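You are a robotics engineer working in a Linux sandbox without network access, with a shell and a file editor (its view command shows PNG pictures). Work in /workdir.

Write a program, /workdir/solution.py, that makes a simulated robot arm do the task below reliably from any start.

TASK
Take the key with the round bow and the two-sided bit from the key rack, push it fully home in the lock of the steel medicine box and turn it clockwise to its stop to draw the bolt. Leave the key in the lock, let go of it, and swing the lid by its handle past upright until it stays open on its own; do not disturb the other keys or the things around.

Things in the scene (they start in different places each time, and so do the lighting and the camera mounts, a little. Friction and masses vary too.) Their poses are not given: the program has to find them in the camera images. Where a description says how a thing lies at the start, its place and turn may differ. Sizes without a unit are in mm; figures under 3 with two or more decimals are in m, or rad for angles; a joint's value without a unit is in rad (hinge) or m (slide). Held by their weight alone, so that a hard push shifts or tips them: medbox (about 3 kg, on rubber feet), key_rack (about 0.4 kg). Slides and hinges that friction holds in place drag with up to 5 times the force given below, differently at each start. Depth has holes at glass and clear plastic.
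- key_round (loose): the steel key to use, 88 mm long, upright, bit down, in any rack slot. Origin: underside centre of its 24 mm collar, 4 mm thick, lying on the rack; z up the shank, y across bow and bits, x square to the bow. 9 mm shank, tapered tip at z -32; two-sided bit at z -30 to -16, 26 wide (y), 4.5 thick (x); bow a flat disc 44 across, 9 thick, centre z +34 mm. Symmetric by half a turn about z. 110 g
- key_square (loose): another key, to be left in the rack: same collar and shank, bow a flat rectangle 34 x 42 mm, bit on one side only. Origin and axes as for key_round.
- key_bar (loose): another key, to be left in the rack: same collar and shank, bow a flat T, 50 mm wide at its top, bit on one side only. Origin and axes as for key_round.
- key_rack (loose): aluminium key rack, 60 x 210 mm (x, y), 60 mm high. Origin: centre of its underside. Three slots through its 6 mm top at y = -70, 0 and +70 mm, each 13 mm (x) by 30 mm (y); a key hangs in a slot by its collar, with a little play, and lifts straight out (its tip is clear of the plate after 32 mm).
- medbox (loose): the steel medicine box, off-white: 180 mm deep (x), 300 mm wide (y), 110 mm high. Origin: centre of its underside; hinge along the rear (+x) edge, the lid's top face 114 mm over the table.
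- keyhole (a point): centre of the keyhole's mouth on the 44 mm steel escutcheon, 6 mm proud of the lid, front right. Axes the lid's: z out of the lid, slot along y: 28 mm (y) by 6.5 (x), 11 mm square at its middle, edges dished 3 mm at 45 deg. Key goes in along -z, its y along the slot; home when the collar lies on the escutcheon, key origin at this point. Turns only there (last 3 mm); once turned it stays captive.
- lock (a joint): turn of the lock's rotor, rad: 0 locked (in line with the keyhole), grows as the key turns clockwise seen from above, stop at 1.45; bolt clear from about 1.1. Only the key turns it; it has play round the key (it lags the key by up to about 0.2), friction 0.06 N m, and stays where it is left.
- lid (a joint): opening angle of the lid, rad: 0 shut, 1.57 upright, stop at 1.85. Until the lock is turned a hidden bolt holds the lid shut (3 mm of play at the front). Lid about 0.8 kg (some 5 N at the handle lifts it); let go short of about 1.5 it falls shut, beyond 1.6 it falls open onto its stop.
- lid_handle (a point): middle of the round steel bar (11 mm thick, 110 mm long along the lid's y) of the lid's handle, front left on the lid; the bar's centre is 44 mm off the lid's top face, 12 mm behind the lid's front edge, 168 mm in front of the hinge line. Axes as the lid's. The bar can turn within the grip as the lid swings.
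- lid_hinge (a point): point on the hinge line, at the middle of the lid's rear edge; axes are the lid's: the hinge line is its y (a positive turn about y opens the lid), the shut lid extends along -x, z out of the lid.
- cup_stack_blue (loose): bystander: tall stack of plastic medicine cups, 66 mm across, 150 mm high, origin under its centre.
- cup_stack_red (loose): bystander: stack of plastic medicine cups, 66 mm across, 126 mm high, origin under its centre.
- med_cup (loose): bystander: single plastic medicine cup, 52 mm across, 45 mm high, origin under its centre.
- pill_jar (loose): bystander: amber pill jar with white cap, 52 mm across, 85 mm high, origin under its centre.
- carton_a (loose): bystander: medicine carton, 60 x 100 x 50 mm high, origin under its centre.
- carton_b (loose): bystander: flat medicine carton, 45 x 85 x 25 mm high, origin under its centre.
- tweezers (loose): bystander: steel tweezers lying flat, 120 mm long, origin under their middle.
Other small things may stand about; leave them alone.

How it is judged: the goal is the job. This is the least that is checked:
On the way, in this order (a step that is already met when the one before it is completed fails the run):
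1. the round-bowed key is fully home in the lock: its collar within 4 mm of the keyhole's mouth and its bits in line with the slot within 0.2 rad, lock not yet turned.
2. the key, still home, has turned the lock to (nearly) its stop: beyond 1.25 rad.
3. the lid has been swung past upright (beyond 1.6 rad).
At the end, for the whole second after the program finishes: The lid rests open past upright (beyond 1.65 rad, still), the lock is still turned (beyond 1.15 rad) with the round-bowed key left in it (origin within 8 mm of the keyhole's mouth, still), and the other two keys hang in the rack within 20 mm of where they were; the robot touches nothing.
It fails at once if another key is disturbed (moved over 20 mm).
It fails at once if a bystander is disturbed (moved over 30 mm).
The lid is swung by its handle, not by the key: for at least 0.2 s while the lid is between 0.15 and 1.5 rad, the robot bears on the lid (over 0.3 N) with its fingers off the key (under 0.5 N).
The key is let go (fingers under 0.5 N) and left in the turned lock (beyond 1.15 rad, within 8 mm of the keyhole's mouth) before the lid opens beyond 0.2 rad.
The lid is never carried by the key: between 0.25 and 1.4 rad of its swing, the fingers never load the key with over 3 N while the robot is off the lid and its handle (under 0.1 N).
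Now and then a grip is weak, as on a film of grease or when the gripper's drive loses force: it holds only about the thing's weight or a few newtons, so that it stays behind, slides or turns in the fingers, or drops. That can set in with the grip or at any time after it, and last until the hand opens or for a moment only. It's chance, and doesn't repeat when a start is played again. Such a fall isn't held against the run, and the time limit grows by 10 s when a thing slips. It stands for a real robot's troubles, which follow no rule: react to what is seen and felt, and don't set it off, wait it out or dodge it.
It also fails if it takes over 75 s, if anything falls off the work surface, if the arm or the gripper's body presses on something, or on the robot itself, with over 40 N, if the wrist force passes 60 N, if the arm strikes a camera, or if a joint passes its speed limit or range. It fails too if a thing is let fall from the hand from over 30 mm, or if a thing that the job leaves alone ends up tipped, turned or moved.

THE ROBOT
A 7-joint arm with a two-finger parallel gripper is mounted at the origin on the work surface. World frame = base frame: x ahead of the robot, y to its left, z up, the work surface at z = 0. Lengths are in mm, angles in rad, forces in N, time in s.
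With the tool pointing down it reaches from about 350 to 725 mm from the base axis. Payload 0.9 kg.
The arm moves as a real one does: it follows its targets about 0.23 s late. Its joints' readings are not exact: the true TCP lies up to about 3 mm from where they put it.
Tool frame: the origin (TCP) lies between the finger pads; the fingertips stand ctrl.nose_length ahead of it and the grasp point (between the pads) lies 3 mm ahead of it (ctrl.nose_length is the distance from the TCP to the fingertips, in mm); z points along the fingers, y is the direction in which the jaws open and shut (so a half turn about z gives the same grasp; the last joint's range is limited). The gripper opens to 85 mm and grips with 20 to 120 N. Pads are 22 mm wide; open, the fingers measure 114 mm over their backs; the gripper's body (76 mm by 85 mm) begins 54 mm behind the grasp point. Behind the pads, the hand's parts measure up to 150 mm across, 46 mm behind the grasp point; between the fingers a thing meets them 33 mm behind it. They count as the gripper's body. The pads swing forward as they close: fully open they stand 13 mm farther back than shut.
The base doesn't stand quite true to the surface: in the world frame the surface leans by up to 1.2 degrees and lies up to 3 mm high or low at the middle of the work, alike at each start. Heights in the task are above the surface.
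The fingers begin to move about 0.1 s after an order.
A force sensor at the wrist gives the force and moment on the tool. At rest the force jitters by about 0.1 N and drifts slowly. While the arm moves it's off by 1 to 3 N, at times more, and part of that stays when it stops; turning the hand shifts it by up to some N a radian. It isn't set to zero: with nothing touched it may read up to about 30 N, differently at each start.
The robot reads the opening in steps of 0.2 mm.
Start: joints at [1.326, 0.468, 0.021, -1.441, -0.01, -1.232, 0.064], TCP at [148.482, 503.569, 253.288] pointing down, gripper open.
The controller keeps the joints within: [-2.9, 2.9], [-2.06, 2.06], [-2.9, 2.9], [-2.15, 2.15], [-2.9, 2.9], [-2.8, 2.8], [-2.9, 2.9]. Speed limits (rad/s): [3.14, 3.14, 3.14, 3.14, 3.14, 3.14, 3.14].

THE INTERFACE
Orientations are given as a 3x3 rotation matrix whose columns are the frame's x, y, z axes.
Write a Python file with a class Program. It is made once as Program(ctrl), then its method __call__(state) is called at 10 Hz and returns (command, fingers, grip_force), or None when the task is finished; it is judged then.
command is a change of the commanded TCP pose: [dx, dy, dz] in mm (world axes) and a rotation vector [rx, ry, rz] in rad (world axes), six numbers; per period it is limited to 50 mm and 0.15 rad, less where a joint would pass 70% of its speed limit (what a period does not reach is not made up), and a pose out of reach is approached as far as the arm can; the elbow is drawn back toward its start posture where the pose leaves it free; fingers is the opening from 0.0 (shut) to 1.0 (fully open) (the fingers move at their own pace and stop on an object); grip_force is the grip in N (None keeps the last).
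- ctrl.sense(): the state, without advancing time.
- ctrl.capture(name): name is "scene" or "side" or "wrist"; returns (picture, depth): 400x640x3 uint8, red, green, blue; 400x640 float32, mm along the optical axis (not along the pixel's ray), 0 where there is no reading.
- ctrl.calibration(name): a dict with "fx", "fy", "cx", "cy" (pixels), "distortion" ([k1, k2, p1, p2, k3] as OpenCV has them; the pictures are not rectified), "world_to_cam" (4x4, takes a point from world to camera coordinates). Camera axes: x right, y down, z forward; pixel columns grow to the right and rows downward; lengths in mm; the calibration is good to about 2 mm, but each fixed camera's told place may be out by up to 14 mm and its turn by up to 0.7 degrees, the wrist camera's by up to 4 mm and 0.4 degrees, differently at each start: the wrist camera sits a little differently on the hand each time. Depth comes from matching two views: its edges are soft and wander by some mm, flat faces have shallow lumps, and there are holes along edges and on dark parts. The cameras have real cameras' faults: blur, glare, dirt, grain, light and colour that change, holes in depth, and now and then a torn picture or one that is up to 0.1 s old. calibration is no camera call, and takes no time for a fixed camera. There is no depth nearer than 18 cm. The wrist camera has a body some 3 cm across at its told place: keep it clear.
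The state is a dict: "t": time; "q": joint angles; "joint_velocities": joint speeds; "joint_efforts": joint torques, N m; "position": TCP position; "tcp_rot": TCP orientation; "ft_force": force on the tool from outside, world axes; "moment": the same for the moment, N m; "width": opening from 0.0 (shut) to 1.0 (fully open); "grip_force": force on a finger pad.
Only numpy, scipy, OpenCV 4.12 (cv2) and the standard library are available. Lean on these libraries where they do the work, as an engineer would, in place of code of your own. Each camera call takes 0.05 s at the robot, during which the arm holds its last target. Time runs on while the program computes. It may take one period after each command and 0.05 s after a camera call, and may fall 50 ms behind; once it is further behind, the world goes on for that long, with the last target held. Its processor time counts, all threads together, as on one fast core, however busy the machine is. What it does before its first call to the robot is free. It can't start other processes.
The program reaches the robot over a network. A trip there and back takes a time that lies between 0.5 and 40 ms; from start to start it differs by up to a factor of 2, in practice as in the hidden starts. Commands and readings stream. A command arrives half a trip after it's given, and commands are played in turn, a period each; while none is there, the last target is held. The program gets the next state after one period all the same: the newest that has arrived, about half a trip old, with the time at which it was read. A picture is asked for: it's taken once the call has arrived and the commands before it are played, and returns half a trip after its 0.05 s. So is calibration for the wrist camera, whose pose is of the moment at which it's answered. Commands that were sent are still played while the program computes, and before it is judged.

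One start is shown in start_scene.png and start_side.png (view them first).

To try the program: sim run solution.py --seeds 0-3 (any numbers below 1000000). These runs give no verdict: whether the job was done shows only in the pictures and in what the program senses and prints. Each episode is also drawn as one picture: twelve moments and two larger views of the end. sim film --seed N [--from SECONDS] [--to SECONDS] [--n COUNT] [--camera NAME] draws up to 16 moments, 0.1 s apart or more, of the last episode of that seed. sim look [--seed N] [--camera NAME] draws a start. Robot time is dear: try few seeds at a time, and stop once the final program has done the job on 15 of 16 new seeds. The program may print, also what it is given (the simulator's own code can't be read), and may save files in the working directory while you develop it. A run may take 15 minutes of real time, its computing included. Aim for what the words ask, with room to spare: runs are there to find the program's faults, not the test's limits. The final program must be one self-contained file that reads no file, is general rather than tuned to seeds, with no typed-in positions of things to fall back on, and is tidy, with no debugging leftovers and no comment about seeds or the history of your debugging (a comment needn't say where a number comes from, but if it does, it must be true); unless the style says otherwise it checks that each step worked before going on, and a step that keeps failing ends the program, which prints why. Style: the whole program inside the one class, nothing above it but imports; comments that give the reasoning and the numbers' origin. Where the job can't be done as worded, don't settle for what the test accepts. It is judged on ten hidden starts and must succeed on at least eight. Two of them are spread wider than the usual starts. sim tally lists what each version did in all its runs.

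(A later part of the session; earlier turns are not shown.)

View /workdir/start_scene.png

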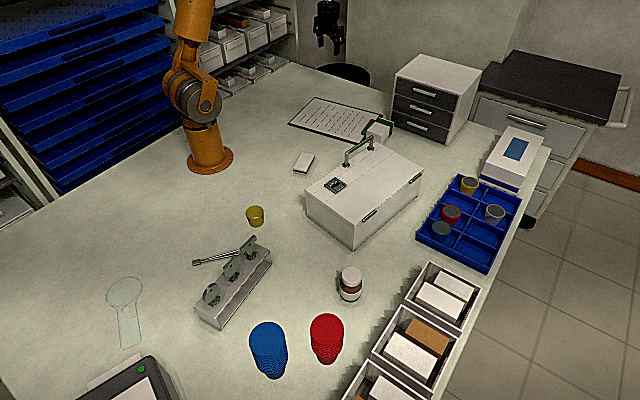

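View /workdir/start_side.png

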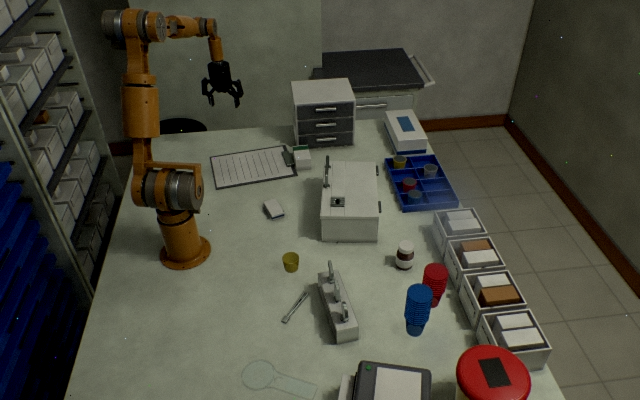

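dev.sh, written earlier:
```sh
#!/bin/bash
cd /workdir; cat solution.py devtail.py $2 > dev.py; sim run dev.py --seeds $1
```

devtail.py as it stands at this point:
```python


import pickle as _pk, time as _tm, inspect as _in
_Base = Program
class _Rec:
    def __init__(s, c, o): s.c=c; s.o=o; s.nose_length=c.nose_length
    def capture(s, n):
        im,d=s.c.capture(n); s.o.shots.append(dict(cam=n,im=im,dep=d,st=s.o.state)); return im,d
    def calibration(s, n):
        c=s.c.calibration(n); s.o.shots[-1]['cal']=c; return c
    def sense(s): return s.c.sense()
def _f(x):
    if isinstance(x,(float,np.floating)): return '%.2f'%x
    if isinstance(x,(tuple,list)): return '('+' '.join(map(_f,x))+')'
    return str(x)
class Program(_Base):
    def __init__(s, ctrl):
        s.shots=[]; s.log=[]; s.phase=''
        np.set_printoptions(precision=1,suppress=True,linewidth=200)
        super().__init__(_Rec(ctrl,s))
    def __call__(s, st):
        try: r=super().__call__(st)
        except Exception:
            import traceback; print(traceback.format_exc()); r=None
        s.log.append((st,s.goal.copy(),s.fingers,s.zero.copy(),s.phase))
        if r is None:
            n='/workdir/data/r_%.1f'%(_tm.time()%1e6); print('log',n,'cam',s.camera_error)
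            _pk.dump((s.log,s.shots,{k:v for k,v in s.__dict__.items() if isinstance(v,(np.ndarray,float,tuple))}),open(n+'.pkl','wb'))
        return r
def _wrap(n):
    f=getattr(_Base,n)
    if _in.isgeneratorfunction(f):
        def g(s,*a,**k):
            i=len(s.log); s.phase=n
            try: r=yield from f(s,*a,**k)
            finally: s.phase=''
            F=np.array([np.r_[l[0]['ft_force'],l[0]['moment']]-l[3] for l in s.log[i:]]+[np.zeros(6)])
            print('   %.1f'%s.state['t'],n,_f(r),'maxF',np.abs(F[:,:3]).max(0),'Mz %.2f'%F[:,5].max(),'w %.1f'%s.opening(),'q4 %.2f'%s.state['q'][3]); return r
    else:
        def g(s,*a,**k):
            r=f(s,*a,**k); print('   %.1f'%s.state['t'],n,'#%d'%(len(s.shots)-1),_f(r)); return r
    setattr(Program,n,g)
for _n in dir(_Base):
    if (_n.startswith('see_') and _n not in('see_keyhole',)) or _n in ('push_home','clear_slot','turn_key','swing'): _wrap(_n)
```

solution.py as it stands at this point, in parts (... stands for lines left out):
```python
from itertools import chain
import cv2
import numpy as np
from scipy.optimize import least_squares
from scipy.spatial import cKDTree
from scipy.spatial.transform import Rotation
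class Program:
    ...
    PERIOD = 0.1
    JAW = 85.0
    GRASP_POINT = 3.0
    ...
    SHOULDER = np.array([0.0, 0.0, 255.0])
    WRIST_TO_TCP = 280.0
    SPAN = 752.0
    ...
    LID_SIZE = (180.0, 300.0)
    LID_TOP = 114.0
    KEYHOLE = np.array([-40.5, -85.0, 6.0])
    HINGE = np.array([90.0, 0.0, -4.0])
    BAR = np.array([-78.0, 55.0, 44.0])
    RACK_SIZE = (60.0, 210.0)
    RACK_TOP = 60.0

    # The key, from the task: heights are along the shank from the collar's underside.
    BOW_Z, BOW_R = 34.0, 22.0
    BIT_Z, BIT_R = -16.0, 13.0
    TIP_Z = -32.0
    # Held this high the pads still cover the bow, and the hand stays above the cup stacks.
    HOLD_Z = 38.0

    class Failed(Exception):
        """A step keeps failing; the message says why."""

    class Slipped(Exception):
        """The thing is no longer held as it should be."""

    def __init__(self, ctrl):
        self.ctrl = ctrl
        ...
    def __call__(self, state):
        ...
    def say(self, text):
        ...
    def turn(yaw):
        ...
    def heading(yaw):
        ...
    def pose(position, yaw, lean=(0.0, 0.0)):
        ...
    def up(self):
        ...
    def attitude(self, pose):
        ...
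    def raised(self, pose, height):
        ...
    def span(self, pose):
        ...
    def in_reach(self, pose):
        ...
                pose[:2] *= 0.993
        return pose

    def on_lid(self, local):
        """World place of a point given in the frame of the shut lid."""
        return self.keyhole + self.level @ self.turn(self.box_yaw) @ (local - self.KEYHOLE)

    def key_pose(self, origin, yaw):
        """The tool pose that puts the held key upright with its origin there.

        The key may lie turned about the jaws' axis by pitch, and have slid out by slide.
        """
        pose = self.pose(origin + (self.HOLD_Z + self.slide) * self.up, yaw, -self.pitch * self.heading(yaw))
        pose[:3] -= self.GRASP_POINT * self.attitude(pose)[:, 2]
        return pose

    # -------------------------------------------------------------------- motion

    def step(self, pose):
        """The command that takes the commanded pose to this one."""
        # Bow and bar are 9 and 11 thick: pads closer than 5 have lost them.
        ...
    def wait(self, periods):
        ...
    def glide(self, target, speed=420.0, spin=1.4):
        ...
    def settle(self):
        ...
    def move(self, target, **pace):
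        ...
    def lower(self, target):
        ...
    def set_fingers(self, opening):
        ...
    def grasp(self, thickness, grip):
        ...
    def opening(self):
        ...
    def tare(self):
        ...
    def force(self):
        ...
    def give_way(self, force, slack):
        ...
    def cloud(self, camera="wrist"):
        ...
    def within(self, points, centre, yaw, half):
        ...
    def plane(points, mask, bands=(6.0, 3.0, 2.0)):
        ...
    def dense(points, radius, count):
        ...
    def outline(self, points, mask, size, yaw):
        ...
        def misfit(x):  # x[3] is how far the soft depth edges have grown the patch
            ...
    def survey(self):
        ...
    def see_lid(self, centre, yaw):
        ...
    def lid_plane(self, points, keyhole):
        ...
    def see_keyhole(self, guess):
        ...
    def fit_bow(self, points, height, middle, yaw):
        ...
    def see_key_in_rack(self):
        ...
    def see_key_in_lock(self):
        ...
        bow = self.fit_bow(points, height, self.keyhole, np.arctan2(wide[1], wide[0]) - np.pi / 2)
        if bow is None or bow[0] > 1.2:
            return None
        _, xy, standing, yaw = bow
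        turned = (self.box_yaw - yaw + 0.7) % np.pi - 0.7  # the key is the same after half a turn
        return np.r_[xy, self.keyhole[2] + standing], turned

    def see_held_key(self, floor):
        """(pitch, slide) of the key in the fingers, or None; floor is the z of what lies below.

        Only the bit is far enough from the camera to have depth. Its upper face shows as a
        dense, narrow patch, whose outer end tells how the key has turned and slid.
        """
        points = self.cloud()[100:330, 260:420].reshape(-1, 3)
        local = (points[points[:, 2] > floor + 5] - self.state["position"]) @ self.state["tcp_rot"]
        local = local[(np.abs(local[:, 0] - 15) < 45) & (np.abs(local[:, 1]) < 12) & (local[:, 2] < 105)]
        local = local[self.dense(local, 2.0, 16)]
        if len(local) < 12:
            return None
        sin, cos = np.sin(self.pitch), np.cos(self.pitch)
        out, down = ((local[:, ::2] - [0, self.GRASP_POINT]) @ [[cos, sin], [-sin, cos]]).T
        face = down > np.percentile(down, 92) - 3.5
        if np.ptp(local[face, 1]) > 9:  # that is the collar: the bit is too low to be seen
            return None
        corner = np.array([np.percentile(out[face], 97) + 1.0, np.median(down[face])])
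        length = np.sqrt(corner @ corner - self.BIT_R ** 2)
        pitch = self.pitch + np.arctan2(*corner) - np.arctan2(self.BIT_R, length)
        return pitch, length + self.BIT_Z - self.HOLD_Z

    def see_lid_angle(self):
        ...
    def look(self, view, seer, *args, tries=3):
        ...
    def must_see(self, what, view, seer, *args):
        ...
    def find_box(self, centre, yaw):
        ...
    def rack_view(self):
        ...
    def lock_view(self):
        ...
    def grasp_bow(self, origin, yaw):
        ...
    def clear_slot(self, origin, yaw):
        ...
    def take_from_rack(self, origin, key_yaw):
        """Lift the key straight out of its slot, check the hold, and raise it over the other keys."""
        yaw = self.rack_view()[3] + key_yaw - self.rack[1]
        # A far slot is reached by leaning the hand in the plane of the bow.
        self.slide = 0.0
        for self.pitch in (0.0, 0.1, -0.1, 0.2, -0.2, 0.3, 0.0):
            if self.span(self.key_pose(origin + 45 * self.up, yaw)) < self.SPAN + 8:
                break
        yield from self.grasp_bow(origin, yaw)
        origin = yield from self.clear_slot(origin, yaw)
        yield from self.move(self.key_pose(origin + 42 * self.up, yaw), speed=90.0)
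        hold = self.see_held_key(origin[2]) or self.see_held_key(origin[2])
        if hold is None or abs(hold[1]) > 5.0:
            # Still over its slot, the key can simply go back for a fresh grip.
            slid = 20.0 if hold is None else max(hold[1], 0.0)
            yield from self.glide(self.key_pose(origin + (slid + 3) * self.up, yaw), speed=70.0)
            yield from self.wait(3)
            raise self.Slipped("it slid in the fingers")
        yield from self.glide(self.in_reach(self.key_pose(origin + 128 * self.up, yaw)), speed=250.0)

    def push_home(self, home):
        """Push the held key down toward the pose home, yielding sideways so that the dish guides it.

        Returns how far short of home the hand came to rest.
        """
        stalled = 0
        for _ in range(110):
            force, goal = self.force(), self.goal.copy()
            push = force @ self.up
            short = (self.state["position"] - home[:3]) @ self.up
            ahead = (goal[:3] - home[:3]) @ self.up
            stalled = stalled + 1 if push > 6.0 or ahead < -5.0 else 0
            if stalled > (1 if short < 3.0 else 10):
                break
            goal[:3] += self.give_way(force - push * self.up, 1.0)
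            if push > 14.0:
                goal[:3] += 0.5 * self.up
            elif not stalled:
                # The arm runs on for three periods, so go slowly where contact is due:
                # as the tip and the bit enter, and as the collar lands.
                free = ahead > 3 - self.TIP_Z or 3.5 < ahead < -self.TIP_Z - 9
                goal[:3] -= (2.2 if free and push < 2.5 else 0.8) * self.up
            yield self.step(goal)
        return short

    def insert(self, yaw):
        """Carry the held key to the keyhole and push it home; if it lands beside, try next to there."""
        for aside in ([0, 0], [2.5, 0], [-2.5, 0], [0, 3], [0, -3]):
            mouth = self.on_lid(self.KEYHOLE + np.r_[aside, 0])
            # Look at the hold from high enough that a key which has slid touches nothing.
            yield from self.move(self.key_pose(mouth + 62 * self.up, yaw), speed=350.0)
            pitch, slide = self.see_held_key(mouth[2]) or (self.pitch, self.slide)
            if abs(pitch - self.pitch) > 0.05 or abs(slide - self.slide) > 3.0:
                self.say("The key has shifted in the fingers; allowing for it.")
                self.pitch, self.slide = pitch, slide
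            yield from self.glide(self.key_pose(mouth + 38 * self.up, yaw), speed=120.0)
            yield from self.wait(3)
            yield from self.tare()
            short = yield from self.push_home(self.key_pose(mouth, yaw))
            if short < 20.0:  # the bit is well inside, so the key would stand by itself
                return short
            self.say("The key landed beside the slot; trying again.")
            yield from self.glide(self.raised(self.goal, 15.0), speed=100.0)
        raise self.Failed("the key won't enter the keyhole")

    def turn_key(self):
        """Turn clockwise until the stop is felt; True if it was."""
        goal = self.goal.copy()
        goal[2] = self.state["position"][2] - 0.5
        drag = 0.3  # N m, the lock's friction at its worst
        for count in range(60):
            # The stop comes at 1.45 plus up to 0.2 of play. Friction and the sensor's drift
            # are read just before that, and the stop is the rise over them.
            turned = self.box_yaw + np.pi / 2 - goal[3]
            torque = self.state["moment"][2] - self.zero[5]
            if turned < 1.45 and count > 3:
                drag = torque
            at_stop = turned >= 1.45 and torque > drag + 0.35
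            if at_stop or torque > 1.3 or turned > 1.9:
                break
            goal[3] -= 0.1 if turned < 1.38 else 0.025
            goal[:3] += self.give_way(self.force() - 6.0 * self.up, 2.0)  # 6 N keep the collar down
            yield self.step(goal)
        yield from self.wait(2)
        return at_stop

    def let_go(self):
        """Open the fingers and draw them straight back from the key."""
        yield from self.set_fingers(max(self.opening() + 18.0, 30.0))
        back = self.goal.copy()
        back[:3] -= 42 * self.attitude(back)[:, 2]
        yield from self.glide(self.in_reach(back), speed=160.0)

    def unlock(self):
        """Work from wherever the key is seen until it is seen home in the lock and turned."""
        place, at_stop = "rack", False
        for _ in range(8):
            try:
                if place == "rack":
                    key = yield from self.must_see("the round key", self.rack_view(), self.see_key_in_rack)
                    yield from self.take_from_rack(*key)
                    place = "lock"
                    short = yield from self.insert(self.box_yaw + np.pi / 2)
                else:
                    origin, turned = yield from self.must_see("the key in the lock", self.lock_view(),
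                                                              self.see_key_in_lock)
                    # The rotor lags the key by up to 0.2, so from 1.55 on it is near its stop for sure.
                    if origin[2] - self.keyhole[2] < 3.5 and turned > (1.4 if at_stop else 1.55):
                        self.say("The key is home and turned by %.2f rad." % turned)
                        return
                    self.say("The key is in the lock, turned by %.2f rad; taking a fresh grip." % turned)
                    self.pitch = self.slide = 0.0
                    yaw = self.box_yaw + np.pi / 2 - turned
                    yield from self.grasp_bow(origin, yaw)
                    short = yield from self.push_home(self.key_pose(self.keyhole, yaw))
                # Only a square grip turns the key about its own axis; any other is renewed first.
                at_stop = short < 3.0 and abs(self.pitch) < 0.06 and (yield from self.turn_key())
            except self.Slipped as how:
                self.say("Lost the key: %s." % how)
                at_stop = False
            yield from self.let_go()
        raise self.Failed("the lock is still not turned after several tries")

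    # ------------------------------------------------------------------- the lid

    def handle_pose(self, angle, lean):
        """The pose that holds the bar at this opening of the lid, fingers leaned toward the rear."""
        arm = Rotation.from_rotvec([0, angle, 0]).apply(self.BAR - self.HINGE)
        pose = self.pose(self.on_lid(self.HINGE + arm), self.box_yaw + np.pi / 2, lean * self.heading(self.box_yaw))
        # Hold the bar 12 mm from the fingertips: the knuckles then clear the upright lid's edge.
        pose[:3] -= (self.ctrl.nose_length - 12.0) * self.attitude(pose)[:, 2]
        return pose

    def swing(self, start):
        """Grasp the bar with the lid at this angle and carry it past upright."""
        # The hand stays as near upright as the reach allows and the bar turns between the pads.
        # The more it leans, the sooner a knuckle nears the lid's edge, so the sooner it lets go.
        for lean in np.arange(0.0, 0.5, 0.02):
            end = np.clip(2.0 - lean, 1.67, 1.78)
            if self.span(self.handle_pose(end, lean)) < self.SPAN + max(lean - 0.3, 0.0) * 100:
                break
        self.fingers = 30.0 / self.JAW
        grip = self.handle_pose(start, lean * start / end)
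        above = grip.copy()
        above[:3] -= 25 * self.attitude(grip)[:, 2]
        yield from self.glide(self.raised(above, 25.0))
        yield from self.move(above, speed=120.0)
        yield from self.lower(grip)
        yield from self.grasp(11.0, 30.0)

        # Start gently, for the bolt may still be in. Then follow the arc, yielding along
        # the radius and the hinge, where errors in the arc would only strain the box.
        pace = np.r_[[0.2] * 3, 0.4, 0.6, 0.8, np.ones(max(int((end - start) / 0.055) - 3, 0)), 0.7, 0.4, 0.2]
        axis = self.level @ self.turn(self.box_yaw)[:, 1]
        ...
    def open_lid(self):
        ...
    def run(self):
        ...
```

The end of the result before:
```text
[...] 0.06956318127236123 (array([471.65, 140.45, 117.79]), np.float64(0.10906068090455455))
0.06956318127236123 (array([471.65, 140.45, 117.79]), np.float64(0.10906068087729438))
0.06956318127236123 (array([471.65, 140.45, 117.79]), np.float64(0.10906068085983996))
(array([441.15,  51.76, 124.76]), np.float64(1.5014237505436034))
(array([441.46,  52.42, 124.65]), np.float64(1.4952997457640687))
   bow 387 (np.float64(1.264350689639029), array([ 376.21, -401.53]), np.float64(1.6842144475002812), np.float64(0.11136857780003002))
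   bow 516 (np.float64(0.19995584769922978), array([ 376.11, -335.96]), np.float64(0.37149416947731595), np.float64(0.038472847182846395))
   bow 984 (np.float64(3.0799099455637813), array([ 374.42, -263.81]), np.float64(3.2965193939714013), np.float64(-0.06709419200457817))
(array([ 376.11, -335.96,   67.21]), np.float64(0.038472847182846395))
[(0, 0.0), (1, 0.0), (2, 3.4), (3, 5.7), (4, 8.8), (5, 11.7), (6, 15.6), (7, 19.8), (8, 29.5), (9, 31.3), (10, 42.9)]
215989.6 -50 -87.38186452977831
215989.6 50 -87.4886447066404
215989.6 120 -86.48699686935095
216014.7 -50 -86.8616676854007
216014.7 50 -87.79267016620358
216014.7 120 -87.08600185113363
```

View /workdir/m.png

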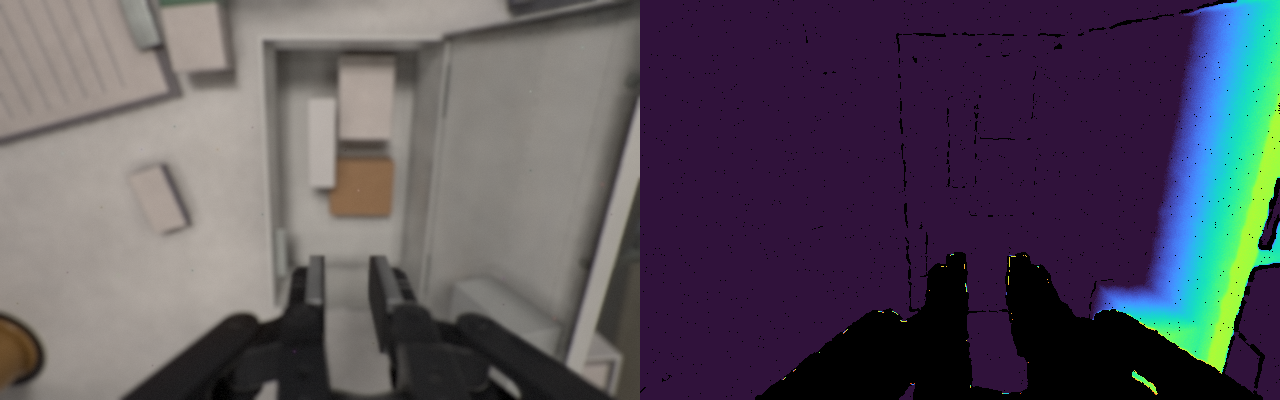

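```bash
cd /workdir; rm data/p2_* data/p0*; time ./dev.sh 25,26,15,20,40,41,42,43 | grep -v drawn
```

```text
seed 25: ran (44.09 s, 0.13 s of it while the program computed)
  peaks (forces smoothed over 0.04 s; joint_speed as a share of its limit): {'wrist_N': 13.98, 'joint_speed': 0.37}
  printed:
       3.5 see_lid #2 ([557.9 206.4 115.7] 0.16)
       11.4 see_key_in_rack #5 ([ 550.  -341.6   64. ] 0.32)
       16.7 clear_slot [ 550.6 -343.6   64. ] maxF [0.4 0.5 3.1] Mz 0.01 w 8.3 q4 -1.14
       17.6 see_held_key #6 (0.01 1.18)
       21.1 see_held_key #7 (0.01 1.54)
       25.4 push_home 0.73 maxF [1.1 0.3 8. ] Mz 0.02 w 8.3 q4 -1.49
       28.1 turn_key True maxF [ 3.3  1.9 15.4] Mz 0.86 w 8.3 q4 -1.44
       30.7 see_key_in_lock #8 ([533.6 112.3 122.5] 1.52)
     30.7 s  The key is home and turned by 1.52 rad.
       40.1 swing None maxF [ 8.5  7.1 11.3] Mz 0.09 w 9.3 q4 -0.68
       42.6 see_lid_angle #9 1.85
     42.6 s  The lid rests open at 1.85 rad.
    log /workdir/data/r_216241.4 cam [-0.6 -3.5  0. ]
seed 26: ran (45.01 s, 0.16 s of it while the program computed)
  peaks (forces smoothed over 0.04 s; joint_speed as a share of its limit): {'wrist_N': 14.82, 'joint_speed': 0.38}
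  printed:
       3.4 see_lid #2 ([483.9 178.5 116.7] 0.10)
       11.6 see_key_in_rack #5 ([ 588.5 -311.3   62.9] 0.09)
       16.9 clear_slot [ 588.5 -311.5   62.9] maxF [0.9 0.4 4.1] Mz 0.02 w 8.3 q4 -1.06
       17.8 see_held_key #6 (0.01 0.54)
       21.6 see_held_key #7 (0.01 1.15)
       26.0 push_home 0.28 maxF [1.  0.7 7.8] Mz 0.02 w 8.3 q4 -1.75
       28.7 turn_key True maxF [ 2.5  1.1 16.2] Mz 0.96 w 8.3 q4 -1.69
       31.3 see_key_in_lock #8 ([456.5  87.9 124. ] 1.56)
     31.3 s  The key is home and turned by 1.56 rad.
       41.0 swing None maxF [9.2 3.9 9.3] Mz 0.10 w 9.3 q4 -0.64
       43.6 see_lid_angle #9 1.84
     43.6 s  The lid rests open at 1.84 rad.
    log /workdir/data/r_216247.8 cam [-2.4 -2.   0. ]
seed 15: ran (42.73 s, 0.13 s of it while the program computed)
  peaks (forces smoothed over 0.04 s; joint_speed as a share of its limit): {'wrist_N': 17.31, 'joint_speed': 0.38}
  printed:
       3.5 see_lid #2 ([525.5 122.9 120.2] -0.05)
       10.5 see_key_in_rack #5 ([ 561.8 -104.5   65.4] -0.14)
       15.8 clear_slot [ 561.8 -104.5   65.4] maxF [1.2 0.4 4.7] Mz 0.02 w 8.1 q4 -1.45
       16.6 see_held_key #6 (0.03 1.44)
       19.7 see_held_key #7 (0.04 1.47)
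       24.0 push_home 0.44 maxF [1.2 0.6 8.1] Mz 0.03 w 8.1 q4 -1.69
       26.6 turn_key True maxF [ 3.   1.9 15.7] Mz 0.66 w 8.1 q4 -1.64
       29.2 see_key_in_lock #8 ([481.6  34.1 126.6] 1.52)
     29.2 s  The key is home and turned by 1.52 rad.
       38.8 swing None maxF [12.8  2.4 13.3] Mz 0.17 w 9.5 q4 -0.66
       41.3 see_lid_angle #9 1.87
     41.3 s  The lid rests open at 1.87 rad.
    log /workdir/data/r_216246.3 cam [ 1.4 -5.   0. ]
seed 20: ran (43.95 s, 0.12 s of it while the program computed)
  peaks (forces smoothed over 0.04 s; joint_speed as a share of its limit): {'wrist_N': 16.99, 'joint_speed': 0.37}
  printed:
       3.5 see_lid #2 ([528.8 168.2 117. ] 0.15)
       10.9 see_key_in_rack #5 ([ 569.3 -186.9   63.2] 0.02)
       16.2 clear_slot [ 569.3 -188.6   63.2] maxF [1.5 0.6 4.6] Mz 0.02 w 8.3 q4 -1.34
       17.1 see_held_key #6 (0.02 1.06)
       20.4 see_held_key #7 (0.02 1.18)
       24.9 push_home 0.19 maxF [ 2.   0.4 11.2] Mz 0.01 w 8.3 q4 -1.61
       27.6 turn_key True maxF [ 4.4  1.1 18.1] Mz 1.06 w 8.3 q4 -1.55
       30.2 see_key_in_lock #8 ([503.5  77.  124.1] 1.53)
     30.2 s  The key is home and turned by 1.53 rad.
       39.9 swing None maxF [ 9.7  6.2 10.8] Mz 0.25 w 9.1 q4 -0.64
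       42.5 see_lid_angle #9 1.85
     42.5 s  The lid rests open at 1.85 rad.
    log /workdir/data/r_216247.9 cam [ 0.6 -1.1  0. ]
seed 40: ran (42.98 s, 0.18 s of it while the program computed)
  peaks (forces smoothed over 0.04 s; joint_speed as a share of its limit): {'wrist_N': 16.18, 'joint_speed': 0.37}
  printed:
       3.4 see_lid #2 ([573.2 230.4 113. ] -0.17)
       10.7 see_key_in_rack #5 ([446.3 -74.8  61.8] -0.28)
       16.1 clear_slot [445.8 -77.1  61.8] maxF [1.1 0.8 4.5] Mz 0.02 w 8.3 q4 -1.84
       16.9 see_held_key #6 (0.01 1.90)
       20.1 see_held_key #7 (0.01 1.89)
       24.4 push_home 1.03 maxF [ 2.3  0.3 10.7] Mz 0.01 w 8.3 q4 -1.51
       27.1 turn_key True maxF [ 4.3  2.4 16.9] Mz 0.87 w 8.3 q4 -1.45
       29.6 see_key_in_lock #8 ([519.7 149.6 119.6] 1.53)
     29.6 s  The key is home and turned by 1.53 rad.
       39.1 swing None maxF [9.5 4.9 8.6] Mz 0.02 w 9.5 q4 -0.63
       41.6 see_lid_angle #9 1.84
     41.6 s  The lid rests open at 1.84 rad.
    log /workdir/data/r_216332.6 cam [ 0.1 -4.   0. ]
seed 41: ran (42.53 s, 0.17 s of it while the program computed)
  peaks (forces smoothed over 0.04 s; joint_speed as a share of its limit): {'wrist_N': 12.94, 'joint_speed': 0.39}
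  printed:
       3.5 see_lid #2 ([503.2 136.5 118.4] -0.09)
       10.8 see_key_in_rack #5 ([ 448.5 -211.3   66.8] 0.26)
       16.0 clear_slot [ 448.5 -211.7   66.8] maxF [0.9 0.3 5.2] Mz 0.01 w 8.1 q4 -1.70
       16.9 see_held_key #6 (0.01 1.16)
       19.4 see_held_key #7 (0.02 1.81)
       23.6 push_home 0.79 maxF [0.9 0.5 7.1] Mz 0.02 w 8.1 q4 -1.77
       26.2 turn_key True maxF [ 2.5  1.6 14.4] Mz 0.89 w 8.1 q4 -1.71
       28.9 see_key_in_lock #8 ([454.6  56.  126.1] 1.51)
     28.9 s  The key is home and turned by 1.51 rad.
       38.5 swing None maxF [ 9.9  3.4 10.3] Mz 0.06 w 9.0 q4 -0.66
       41.1 see_lid_angle #9 1.85
     41.1 s  The lid rests open at 1.85 rad.
    log /workdir/data/r_216334.2 cam [ 2.7 -0.8  0. ]
seed 42: ran (45.14 s, 0.21 s of it while the program computed)
  peaks (forces smoothed over 0.04 s; joint_speed as a share of its limit): {'wrist_N': 13.4, 'joint_speed': 0.38}
  printed:
       3.5 see_lid #2 ([504.4 164.5 114.6] 0.12)
       11.8 see_key_in_rack #5 ([ 583.1 -367.    61.6] -0.25)
       17.1 clear_slot [ 583.1 -367.1   61.6] maxF [1.  1.1 4.2] Mz 0.02 w 8.3 q4 -0.94
       18.0 see_held_key #6 (-0.02 0.01)
       21.9 see_held_key #7 (-0.01 0.32)
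       26.1 push_home 0.14 maxF [1.  1.2 6.9] Mz 0.01 w 8.3 q4 -1.71
       28.8 turn_key True maxF [ 2.3  1.9 14.8] Mz 0.36 w 8.3 q4 -1.65
       31.4 see_key_in_lock #8 ([473.9  73.  122.4] 1.51)
     31.4 s  The key is home and turned by 1.51 rad.
       41.1 swing None maxF [9.4 5.3 9.4] Mz 0.04 w 9.5 q4 -0.65
       43.7 see_lid_angle #9 1.85
     43.7 s  The lid rests open at 1.85 rad.
    log /workdir/data/r_216348.0 cam [ 0.5 -2.5  0. ]
seed 43: ran (43.89 s, 0.24 s of it while the program computed)
  peaks (forces smoothed over 0.04 s; joint_speed as a share of its limit): {'wrist_N': 16.81, 'joint_speed': 0.38}
  printed:
       3.4 see_lid #2 ([457.6 181.9 116.8] 0.18)
       10.8 see_key_in_rack #5 ([ 635.4 -262.3   61.5] 0.22)
       16.0 clear_slot [ 635.7 -264.8   61.5] maxF [1.  0.6 4.3] Mz 0.01 w 8.3 q4 -0.94
       16.9 see_held_key #6 (-0.00 1.05)
       20.6 see_held_key #7 (-0.00 0.97)
       24.9 push_home 0.31 maxF [1.4 0.4 9.3] Mz 0.02 w 8.3 q4 -1.83
       27.6 turn_key True maxF [ 2.8  2.1 18.4] Mz 0.71 w 8.3 q4 -1.77
       30.2 see_key_in_lock #8 ([429.9  90.7 123.9] 1.55)
     30.2 s  The key is home and turned by 1.55 rad.
       39.9 swing None maxF [9.2 3.4 9.6] Mz 0.10 w 9.3 q4 -0.73
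       42.5 see_lid_angle #9 1.84
     42.5 s  The lid rests open at 1.84 rad.
    log /workdir/data/r_216347.2 cam [ 4.2 -0.8  0. ]
8 run

real	3m36.851s
user	0m0.063s
sys	0m0.020s
```

```bash
cd /workdir; python3 - <<'E'
import pickle,glob,numpy as np
for f in sorted(glob.glob('data/r_*.pkl')):
    log,sh,v=pickle.load(open(f,'rb'))
    g=np.array([l[0]['grip_force'] for l in log]);w=np.array([l[0]['width']*85 for l in log]);fi=np.array([l[2] for l in log])
    m=(fi==0)&np.roll(fi==0,4);t=np.array([l[0]['t'] for l in log])
    print(f,'key',g[m&(t<34)].min().round(),w[m&(t<34)].max().round(1),'bar',g[m&(t>34)].min().round(),w[m&(t>34)].max().round(1))
E
ls -t pics | head -8
```

```bash
cd /workdir; cp $(ls -t pics/film_*_43.png | head -1) m.png
```

View /workdir/m.png

```text
data/r_215393.9.pkl key 60.0 8.3 bar 29.0 9.6
data/r_215989.6.pkl key 60.0 8.1 bar 29.0 9.5
data/r_215991.6.pkl key 60.0 8.3 bar 29.0 9.6
data/r_215995.9.pkl key 60.0 8.3 bar 29.0 9.6
data/r_216014.7.pkl key 59.0 8.3 bar 29.0 9.6
data/r_216241.4.pkl key 60.0 8.3 bar 29.0 9.5
data/r_216246.3.pkl key 60.0 8.1 bar 29.0 9.5
data/r_216247.8.pkl key 60.0 8.3 bar 29.0 9.6
data/r_216247.9.pkl key 60.0 8.3 bar 29.0 9.5
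data/r_216332.6.pkl key 60.0 8.3 bar 29.0 9.6
data/r_216334.2.pkl key 59.0 8.1 bar 29.0 9.5
data/r_216347.2.pkl key 60.0 8.3 bar 29.0 9.6
data/r_216348.0.pkl key 60.0 8.3 bar 29.0 9.6
film_40_43.png
film_40_42.png
film_40_41.png
film_40_40.png
film_40_26.png
film_40_25.png
film_40_20.png
film_40_15.png
```

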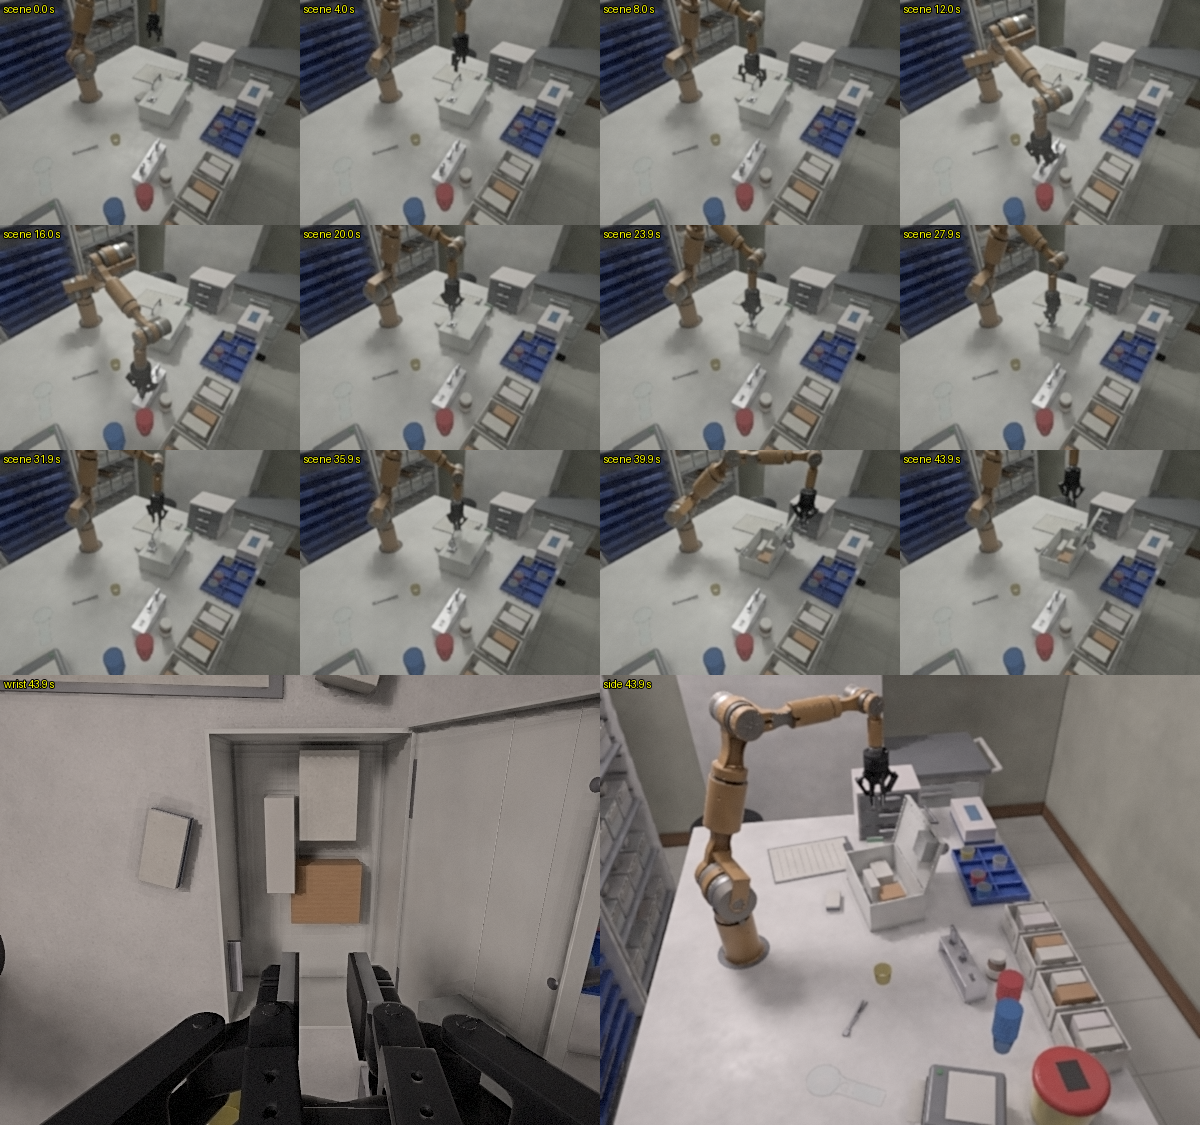

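```bash
cd /workdir; cp solution.py v1.py; python3 - <<'E'
s=open('solution.py').read()
def rep(a,b):
    global s
    assert s.count(a)==1,(s.count(a),a); s=s.replace(a,b)
rep("""    HOLD_Z = 38.0
""","""    HOLD_Z = 38.0
    # A fallen key rests on its collar and the far edge of its bow, tip up by (12 - 4.5) / 54 rad.
    LYING_TILT, LYING_BOW_Z = 0.14, 7.5
""")
rep('''    def key_pose(self, origin, yaw):
        """The tool pose that puts the held key upright with its origin there.

        The key may lie turned about the jaws' axis by pitch, and have slid out by slide.
        """
        pose = self.pose(origin + (self.HOLD_Z + self.slide) * self.up, yaw, -self.pitch * self.heading(yaw))
        pose[:3] -= self.GRASP_POINT * self.attitude(pose)[:, 2]
        return pose
''','''    def hold_bow(self, pitch=0.0, slide=0.0):
        """Note the key's pose in the tool frame: held by the bow's faces, turned about the
        jaws' axis by pitch, and slid out by slide."""
        self.pitch, self.slide = pitch, slide
        shank = np.array([np.sin(pitch), 0, np.cos(pitch)])
        self.held_origin = [0, 0, self.GRASP_POINT] + (self.HOLD_Z + slide) * shank

    def key_pose(self, origin, yaw):
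        """The tool pose that puts the held key upright with its origin there."""
        pose = self.pose(origin, yaw, -self.pitch * self.heading(yaw))
        pose[:3] -= self.attitude(pose) @ self.held_origin
        return pose
''')
rep("""        self.slide = 0.0
        for self.pitch in (0.0, 0.1, -0.1, 0.2, -0.2, 0.3, 0.0):
""","""        for pitch in (0.0, 0.1, -0.1, 0.2, -0.2, 0.3, 0.0):
            self.hold_bow(pitch)
""")
rep("self.pitch, self.slide = pitch, slide\n            yield from self.glide(self.key_pose(mouth + 38","self.hold_bow(pitch, slide)\n            yield from self.glide(self.key_pose(mouth + 38")
rep('''    def see_held_key(self''','''    def see_fallen_key(self, around):
        """Centre of the bow and heading of the tip of a key lying on the table or the lid, or None.

        As in the survey, cells as high as a lying key vote for its silhouette.
        """
        cell, cells = 2.0, 240
        points = self.cloud()
        table, height = self.plane(points, np.abs(points[..., 2]) < 20)
        lid = self.on_lid(np.zeros(3))
        height[self.within(points, lid, self.box_yaw, (90, 150))] -= self.LID_TOP
        index = (points[..., :2] - around) / cell + cells / 2
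        inside = (index >= 0).all(-1) & (index < cells).all(-1)
        tops = np.full((cells, cells), -np.inf)
        np.fmax.at(tops, tuple(index[inside].astype(int).T), height[inside])
        votes = np.float32(np.where((tops > 4.5) & (tops < 23), 1.0, -1.0 * np.isfinite(tops)))
        x, y = np.mgrid[-38:39, -38:39] * cell

        def match(yaw):
            z, side = self.BOW_Z - x * np.cos(yaw) - y * np.sin(yaw), np.abs(y * np.cos(yaw) - x * np.sin(yaw))
            outside = np.min([np.hypot(x, y) - self.BOW_R, np.maximum(np.abs(z + 8) - 24, side - 4.5),
                              np.maximum(np.abs(z - 2) - 2, side - 12),
                              np.maximum(np.abs(z + 23) - 7, side - self.BIT_R)], axis=0)
            kernel = np.float32(np.clip(-outside / 1.5, -0.6, 1.0) * (outside < 8))
            score = cv2.filter2D(votes, -1, kernel / np.abs(kernel).sum(), borderType=cv2.BORDER_CONSTANT)
            score = cv2.resize(score, None, fx=4, fy=4, interpolation=cv2.INTER_CUBIC)
            peak = np.unravel_index(score.argmax(), score.shape)
            return score[peak], yaw, around + ((np.array(peak) + 0.5) / 4 - cells / 2) * cell

        rough = max(map(match, np.radians(np.arange(0, 360, 8))), key=lambda m: m[0])
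        score, yaw, xy = max(map(match, rough[1] + np.radians(np.arange(-6, 7))), key=lambda m: m[0])
        if score < 0.6:
            return None
        floor = table @ np.r_[xy, 1] + self.LID_TOP * self.within(xy, lid, self.box_yaw, (90, 150))
        return np.r_[xy, floor + self.LYING_BOW_Z], yaw

    def see_held_key(self''')
rep('''    def push_home(self''','''    def touch_down(self):
        """Sink until the fingertips, or what they hold, touch; returns the TCP's place then."""
        yield from self.tare()
        for _ in range(40):
            if self.force() @ self.up > 3.0:
                return self.state["position"].copy()
            yield self.step(self.raised(self.goal, -1.0))
        raise self.Failed("nothing was felt where the surface should be")

    def grasp_rim(self, bow, yaw, lean):
        """Take a lying key by its bow's rim; returns the bow's centre in the tool frame.

        The rim is only 12 mm high, so the surface is found by touch. From an opening of 58
        to the bow's 44 the fingertips swing forward from 17 to 20 mm ahead of the TCP.
        """
        self.fingers = 58.0 / self.JAW
        pose = self.pose(bow, yaw, lean * self.heading(yaw))
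        # A leaned pad (22 wide) reaches the rim only with its lowest corner.
        pose[:2] -= (18.0 * np.sin(lean) - 11.0 * np.cos(lean) * (lean > 0)) * self.heading(yaw)
        low = 17.0 * np.cos(lean) + 11.0 * np.sin(lean)
        pose[2] += low - self.LYING_BOW_Z
        yield from self.glide(self.raised(pose, 90.0))
        yield from self.move(self.raised(pose, 22.0), speed=150.0)
        yield from self.lower(self.raised(pose, 6.0))
        touch = yield from self.touch_down()
        pose[2] = touch[2] + 3.0 * np.cos(lean) + 0.5
        yield self.step(pose)
        yield from self.wait(3)
        yield from self.grasp(2 * self.BOW_R, 70.0)
        bow = np.r_[bow[:2], touch[2] - low + self.LYING_BOW_Z]
        return (bow - self.state["position"]) @ self.state["tcp_rot"]

    def pick_up(self, bow, tip_yaw):
        """Get a fallen key into a grip from which it can be stood in the keyhole.

        The hand must lean well over for that, and it has room to do so on the lid. So a key
        that lies anywhere else is first laid on the free part of the lid, tip to the left.
        """
        spot, spot_yaw = self.on_lid(np.array([35.0, -90.0, self.LYING_BOW_Z])), self.box_yaw + np.pi / 2
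        azimuth = np.arctan2(bow[1], bow[0])
        if np.linalg.norm(bow - spot) > 20 or np.cos(tip_yaw - spot_yaw) < 0.95:
            # Of the two half turns, the one that ends with the last joint in range.
            yaw = azimuth + (tip_yaw - azimuth + 0.9) % np.pi - 0.9
            flipped = np.cos(tip_yaw - yaw) < 0
            held = yield from self.grasp_rim(bow, yaw, 0.0)
            yield from self.glide(self.pose(np.r_[self.goal[:2], spot[2] + 95], yaw), speed=250.0)
            pose = self.pose(spot, spot_yaw - np.pi * flipped)
            pose[:3] -= self.attitude(pose) @ held
            yield from self.glide(self.raised(pose, 80.0))
            yield from self.move(self.raised(pose, 7.0), speed=150.0)
            yield from self.touch_down()
            yield from self.set_fingers(58.0)
            yield from self.glide(self.raised(pose, 70.0), speed=250.0)
            view = self.pose(spot + 110 * self.up, spot_yaw)
            bow, tip_yaw = yield from self.must_see("the key on the lid", view, self.see_fallen_key, spot[:2])
        lean = 0.9  # the most that keeps the gripper's body clear of the lid
        yaw = spot_yaw + (tip_yaw - spot_yaw + np.pi) % (2 * np.pi) - np.pi
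        held = yield from self.grasp_rim(bow, yaw, lean)
        self.pitch = np.pi / 2 + self.LYING_TILT - lean
        self.held_origin = held + self.BOW_Z * np.array([np.sin(self.pitch), 0, np.cos(self.pitch)])
        yield from self.glide(self.raised(self.goal, 110.0), speed=200.0)

    def push_home(self''')
a=s.index("    def insert(self"); b=s.index("    def turn_key(")
s=s[:a]+'''    def insert(self, by_rim=False):
        """Carry the held key to the keyhole and push it in; if it lands beside, try next to there.

        Returns how far short of home it stopped.
        """
        yaw = self.box_yaw + (0.0 if by_rim else np.pi / 2)
        for aside in ([0, 0], [3, 0], [-3, 0], [0, 3.5], [0, -3.5]):
            mouth = self.on_lid(self.KEYHOLE + np.r_[aside, 0])
            if by_rim:  # then the key is too near the camera to have depth
                yield from self.glide(self.in_reach(self.key_pose(mouth + 55 * self.up, yaw)), speed=250.0, spin=1.0)
            else:  # look at the hold from high enough that a key which has slid touches nothing
                yield from self.move(self.key_pose(mouth + 62 * self.up, yaw), speed=350.0)
                pitch, slide = self.see_held_key(mouth[2]) or (self.pitch, self.slide)
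                if abs(pitch - self.pitch) > 0.06 or abs(slide - self.slide) > 3.5:
                    self.say("The key has shifted in the fingers; allowing for it.")
                    self.hold_bow(pitch, slide)
            yield from self.glide(self.key_pose(mouth + 38 * self.up, yaw), speed=120.0)
            yield from self.wait(3)
            yield from self.tare()
            # By the rim it goes only half way: the rest of the hand would come too near the lid.
            stop = 14.0 * by_rim
            short = stop + (yield from self.push_home(self.key_pose(mouth + stop * self.up, yaw)))
            if short < 20.0:  # the bit is well inside, so the key would stand by itself
                return short
            self.say("The key landed beside the slot; trying again.")
            yield from self.glide(self.raised(self.goal, 15.0), speed=100.0)
        raise self.Failed("the key won't enter the keyhole")

'''+s[b:]
a=s.index("    def let_go(self"); b=s.index("    # ------------------------------------------------------------------- the lid")
s=s[:a]+'''    def let_go(self):
        """Open the fingers and draw them straight back from the key."""
        yield from self.set_fingers(max(self.opening() + 18.0, 30.0))
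        back = self.goal.copy()
        back[:3] -= 42 * self.attitude(back)[:, 2]
        if back[2] < 300:
            yield from self.glide(self.in_reach(back), speed=160.0)

    def find_key(self, last_held):
        """Where the round key is, and what was seen of it; looks first near where it was last held."""
        if last_held is None:
            return "rack", (yield from self.must_see("the round key", self.rack_view(), self.see_key_in_rack))
        # Rise before moving sideways, as the hand may be down among the things.
        yield from self.glide(self.in_reach(self.raised(self.goal, max(200 - self.goal[2], 0))))
        seats = []
        if np.linalg.norm(last_held - self.keyhole[:2]) < 60:
            seats = [("lock", self.lock_view(), self.see_key_in_lock)]
        elif np.linalg.norm(last_held - self.rack[0]) < 110:
            seats = [("rack", self.rack_view(), self.see_key_in_rack)]
        azimuth = np.arctan2(last_held[1], last_held[0])
        wide = self.pose(np.r_[last_held, 300], np.clip(self.goal[3], azimuth - 2, azimuth + 2))
        fallen = ("fallen", wide, lambda: self.see_fallen_key(last_held))
        for tries in (1, 3):
            for place, view, seer in seats + [fallen]:
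                seen = yield from self.look(view, seer, tries=tries)
                if seen is not None:
                    return place, seen
        raise self.Failed("the key is lost, or lies where it can't be picked up")

    def unlock(self):
        """Work from wherever the key is seen until it is seen home in the lock and turned."""
        last_held, at_stop = None, False
        for _ in range(8):
            place, seen = yield from self.find_key(last_held)
            try:
                if place == "rack":
                    yield from self.take_from_rack(*seen)
                    short = yield from self.insert()
                elif place == "fallen":
                    self.say("The key has fallen; picking it up.")
                    yield from self.pick_up(*seen)
                    short = yield from self.insert(by_rim=True)
                else:
                    origin, turned = seen
                    # The rotor lags the key by up to 0.2, so from 1.5 on it is near its stop for sure.
                    if origin[2] - self.keyhole[2] < 3.5 and turned > (1.4 if at_stop else 1.5):
                        self.say("The key is home and turned by %.2f rad." % turned)
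                        return
                    self.say("The key is in the lock, turned by %.2f rad; taking a fresh grip." % turned)
                    self.hold_bow()
                    yaw = self.box_yaw + np.pi / 2 - turned
                    yield from self.grasp_bow(origin, yaw)
                    short = yield from self.push_home(self.key_pose(self.keyhole, yaw))
                # Only a square grip turns the key about its own axis; any other is renewed first.
                at_stop = short < 3.0 and abs(self.pitch) < 0.06 and (yield from self.turn_key())
            except self.Slipped as how:
                self.say("Lost the key: %s." % how)
                at_stop = False
            last_held = self.state["position"][:2].copy()
            yield from self.let_go()
        raise self.Failed("the lock is still not turned after several tries")

'''+s[b:]
open('solution.py','w').write(s)
E
cat > inj_drop.py <<'E'
_Dev=Program
class Program(_Dev):
    n=None
    def insert(s,**k):
        if s.n is None: s.n=0; s.when=int(np.random.default_rng().integers(4,12)); print('inject after',s.when)
        return (yield from super().insert(**k))
    def __call__(s,st):
        r=super().__call__(st)
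        if s.n is not None and r is not None:
            s.n+=1
            if s.when<=s.n<s.when+2: r=(r[0],0.2,r[2])
        return r
E
sed -i "s/'push_home','clear_slot'/'push_home','touch_down','grasp_rim','clear_slot'/" devtail.py; ./dev.sh 41,42 inj_drop.py
```

```text
seed 41: stopped at 75.00 s: out of time (75.0 s, 0.81 s of it while the program computed)
  peaks (forces smoothed over 0.04 s; joint_speed as a share of its limit): {'wrist_N': 23.01, 'joint_speed': 0.47}
  printed:
       3.5 see_lid #2 ([503.2 136.5 118.4] -0.09)
       10.8 see_key_in_rack #5 ([ 448.5 -211.3   66.8] 0.26)
       16.0 clear_slot [ 448.5 -211.7   66.8] maxF [0.9 0.3 5.2] Mz 0.01 w 8.1 q4 -1.70
       16.9 see_held_key #6 (0.01 1.16)
    inject after 10
     18.9 s  Lost the key: it left the fingers.
       20.8 see_key_in_lock #7 ([456.6  79.1 114. ] -0.06)
     20.8 s  The key is in the lock, turned by -0.06 rad; taking a fresh grip.
       24.1 push_home -10.76 maxF [0.2 0.6 1.9] Mz 0.01 w 8.1 q4 -1.77
       27.6 turn_key False maxF [ 1.9  7.3 16.1] Mz 0.30 w 8.1 q4 -1.70
       30.6 see_key_in_lock #8 None
       32.5 see_fallen_key #9 ([461.9 120.2 126. ] 4.87)
     32.5 s  The key has fallen; picking it up.
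     37.7 s  Lost the key: the fingers landed on it.
       40.0 see_fallen_key #10 ([471.  116.9 126.5] 3.19)
     40.0 s  The key has fallen; picking it up.
       46.7 touch_down [471.1 117.2 134.4] maxF [0.4 0.2 0.2] Mz 0.01 w 58.0 q4 -1.71
       47.5 grasp_rim [ 0.3  0.2 13. ] maxF [ 5.9  1.4 17.5] Mz 0.05 w 40.8 q4 -1.71
       53.4 touch_down [529.3  44.  137.1] maxF [0.7 0.6 1.2] Mz 0.02 w 40.8 q4 -1.55
       58.5 see_fallen_key #11 ([530.6  43.6 125.7] 1.43)
       64.5 touch_down [529.8  36.8 133.9] maxF [0.2 0.3 0.3] Mz 0.02 w 58.0 q4 -1.63
       65.3 grasp_rim [-6.  -1.5 14.2] maxF [5.  3.4 9.9] Mz 0.21 w 40.8 q4 -1.63
       71.5 push_home -3.48 maxF [1.5 0.4 0.6] Mz 0.03 w 40.6 q4 -1.06
       74.8 see_key_in_lock #12 ([455.2  56.3 125.8] 0.00)
     74.8 s  The key is in the lock, turned by 0.00 rad; taking a fresh grip.
seed 42: ran (80.48 s, 0.51 s of it while the program computed)
  peaks (forces smoothed over 0.04 s; joint_speed as a share of its limit): {'wrist_N': 18.85, 'joint_speed': 0.51}
  printed:
       3.4 see_lid #2 ([504.7 164.6 114.6] 0.11)
       11.7 see_key_in_rack #5 ([ 583.6 -366.8   61.5] -0.26)
       16.9 clear_slot [ 583.5 -367.1   61.5] maxF [0.3 1.  4.4] Mz 0.02 w 8.3 q4 -0.94
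       17.9 see_held_key #6 (-0.01 0.15)
    inject after 8
     19.7 s  Lost the key: it left the fingers.
       22.0 see_fallen_key #7 ([494.6 -81.8   8.9] 5.18)
     22.0 s  The key has fallen; picking it up.
       27.6 touch_down [494.5 -81.5  20.6] maxF [0.2 0.3 0.3] Mz 0.01 w 58.0 q4 -1.75
       28.4 grasp_rim [-0.2  0.  13.2] maxF [ 2.6  1.7 14.7] Mz 0.28 w 40.8 q4 -1.75
       35.5 touch_down [550.5  76.5 139.2] maxF [0.9 1.5 2. ] Mz 0.02 w 40.6 q4 -1.44
       40.5 see_fallen_key #8 ([551.5  74.2 121.4] 1.71)
       46.2 touch_down [552.7  67.4 133.1] maxF [0.2 0.9 2.4] Mz 0.02 w 58.0 q4 -1.39
       47.0 grasp_rim [-6.2 -1.7 14.1] maxF [ 5.3  4.3 11.9] Mz 0.27 w 40.8 q4 -1.39
       53.2 push_home -3.57 maxF [1.7 1.9 1.1] Mz 0.02 w 40.6 q4 -0.93
       55.9 see_key_in_lock #9 ([474.8  72.7 122.2] 0.00)
     55.9 s  The key is in the lock, turned by 0.00 rad; taking a fresh grip.
       61.3 push_home 1.09 maxF [1.4 0.5 6.2] Mz 0.01 w 8.3 q4 -1.72
       64.0 turn_key True maxF [ 3.3  1.7 17.1] Mz 0.41 w 8.3 q4 -1.65
       66.8 see_key_in_lock #10 ([475.2  72.9 122.5] 1.53)
     66.8 s  The key is home and turned by 1.53 rad.
       76.4 swing None maxF [10.   4.6  8.6] Mz 0.05 w 9.5 q4 -0.65
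       79.0 see_lid_angle #11 1.85
     79.0 s  The lid rests open at 1.85 rad.
    log /workdir/data/r_216807.0 cam [ 0.6 -2.6  0. ]
seed 41 drawn, picture: /workdir/pics/film_42_41.png
seed 42 drawn, picture: /workdir/pics/film_42_42.png
2 run
```

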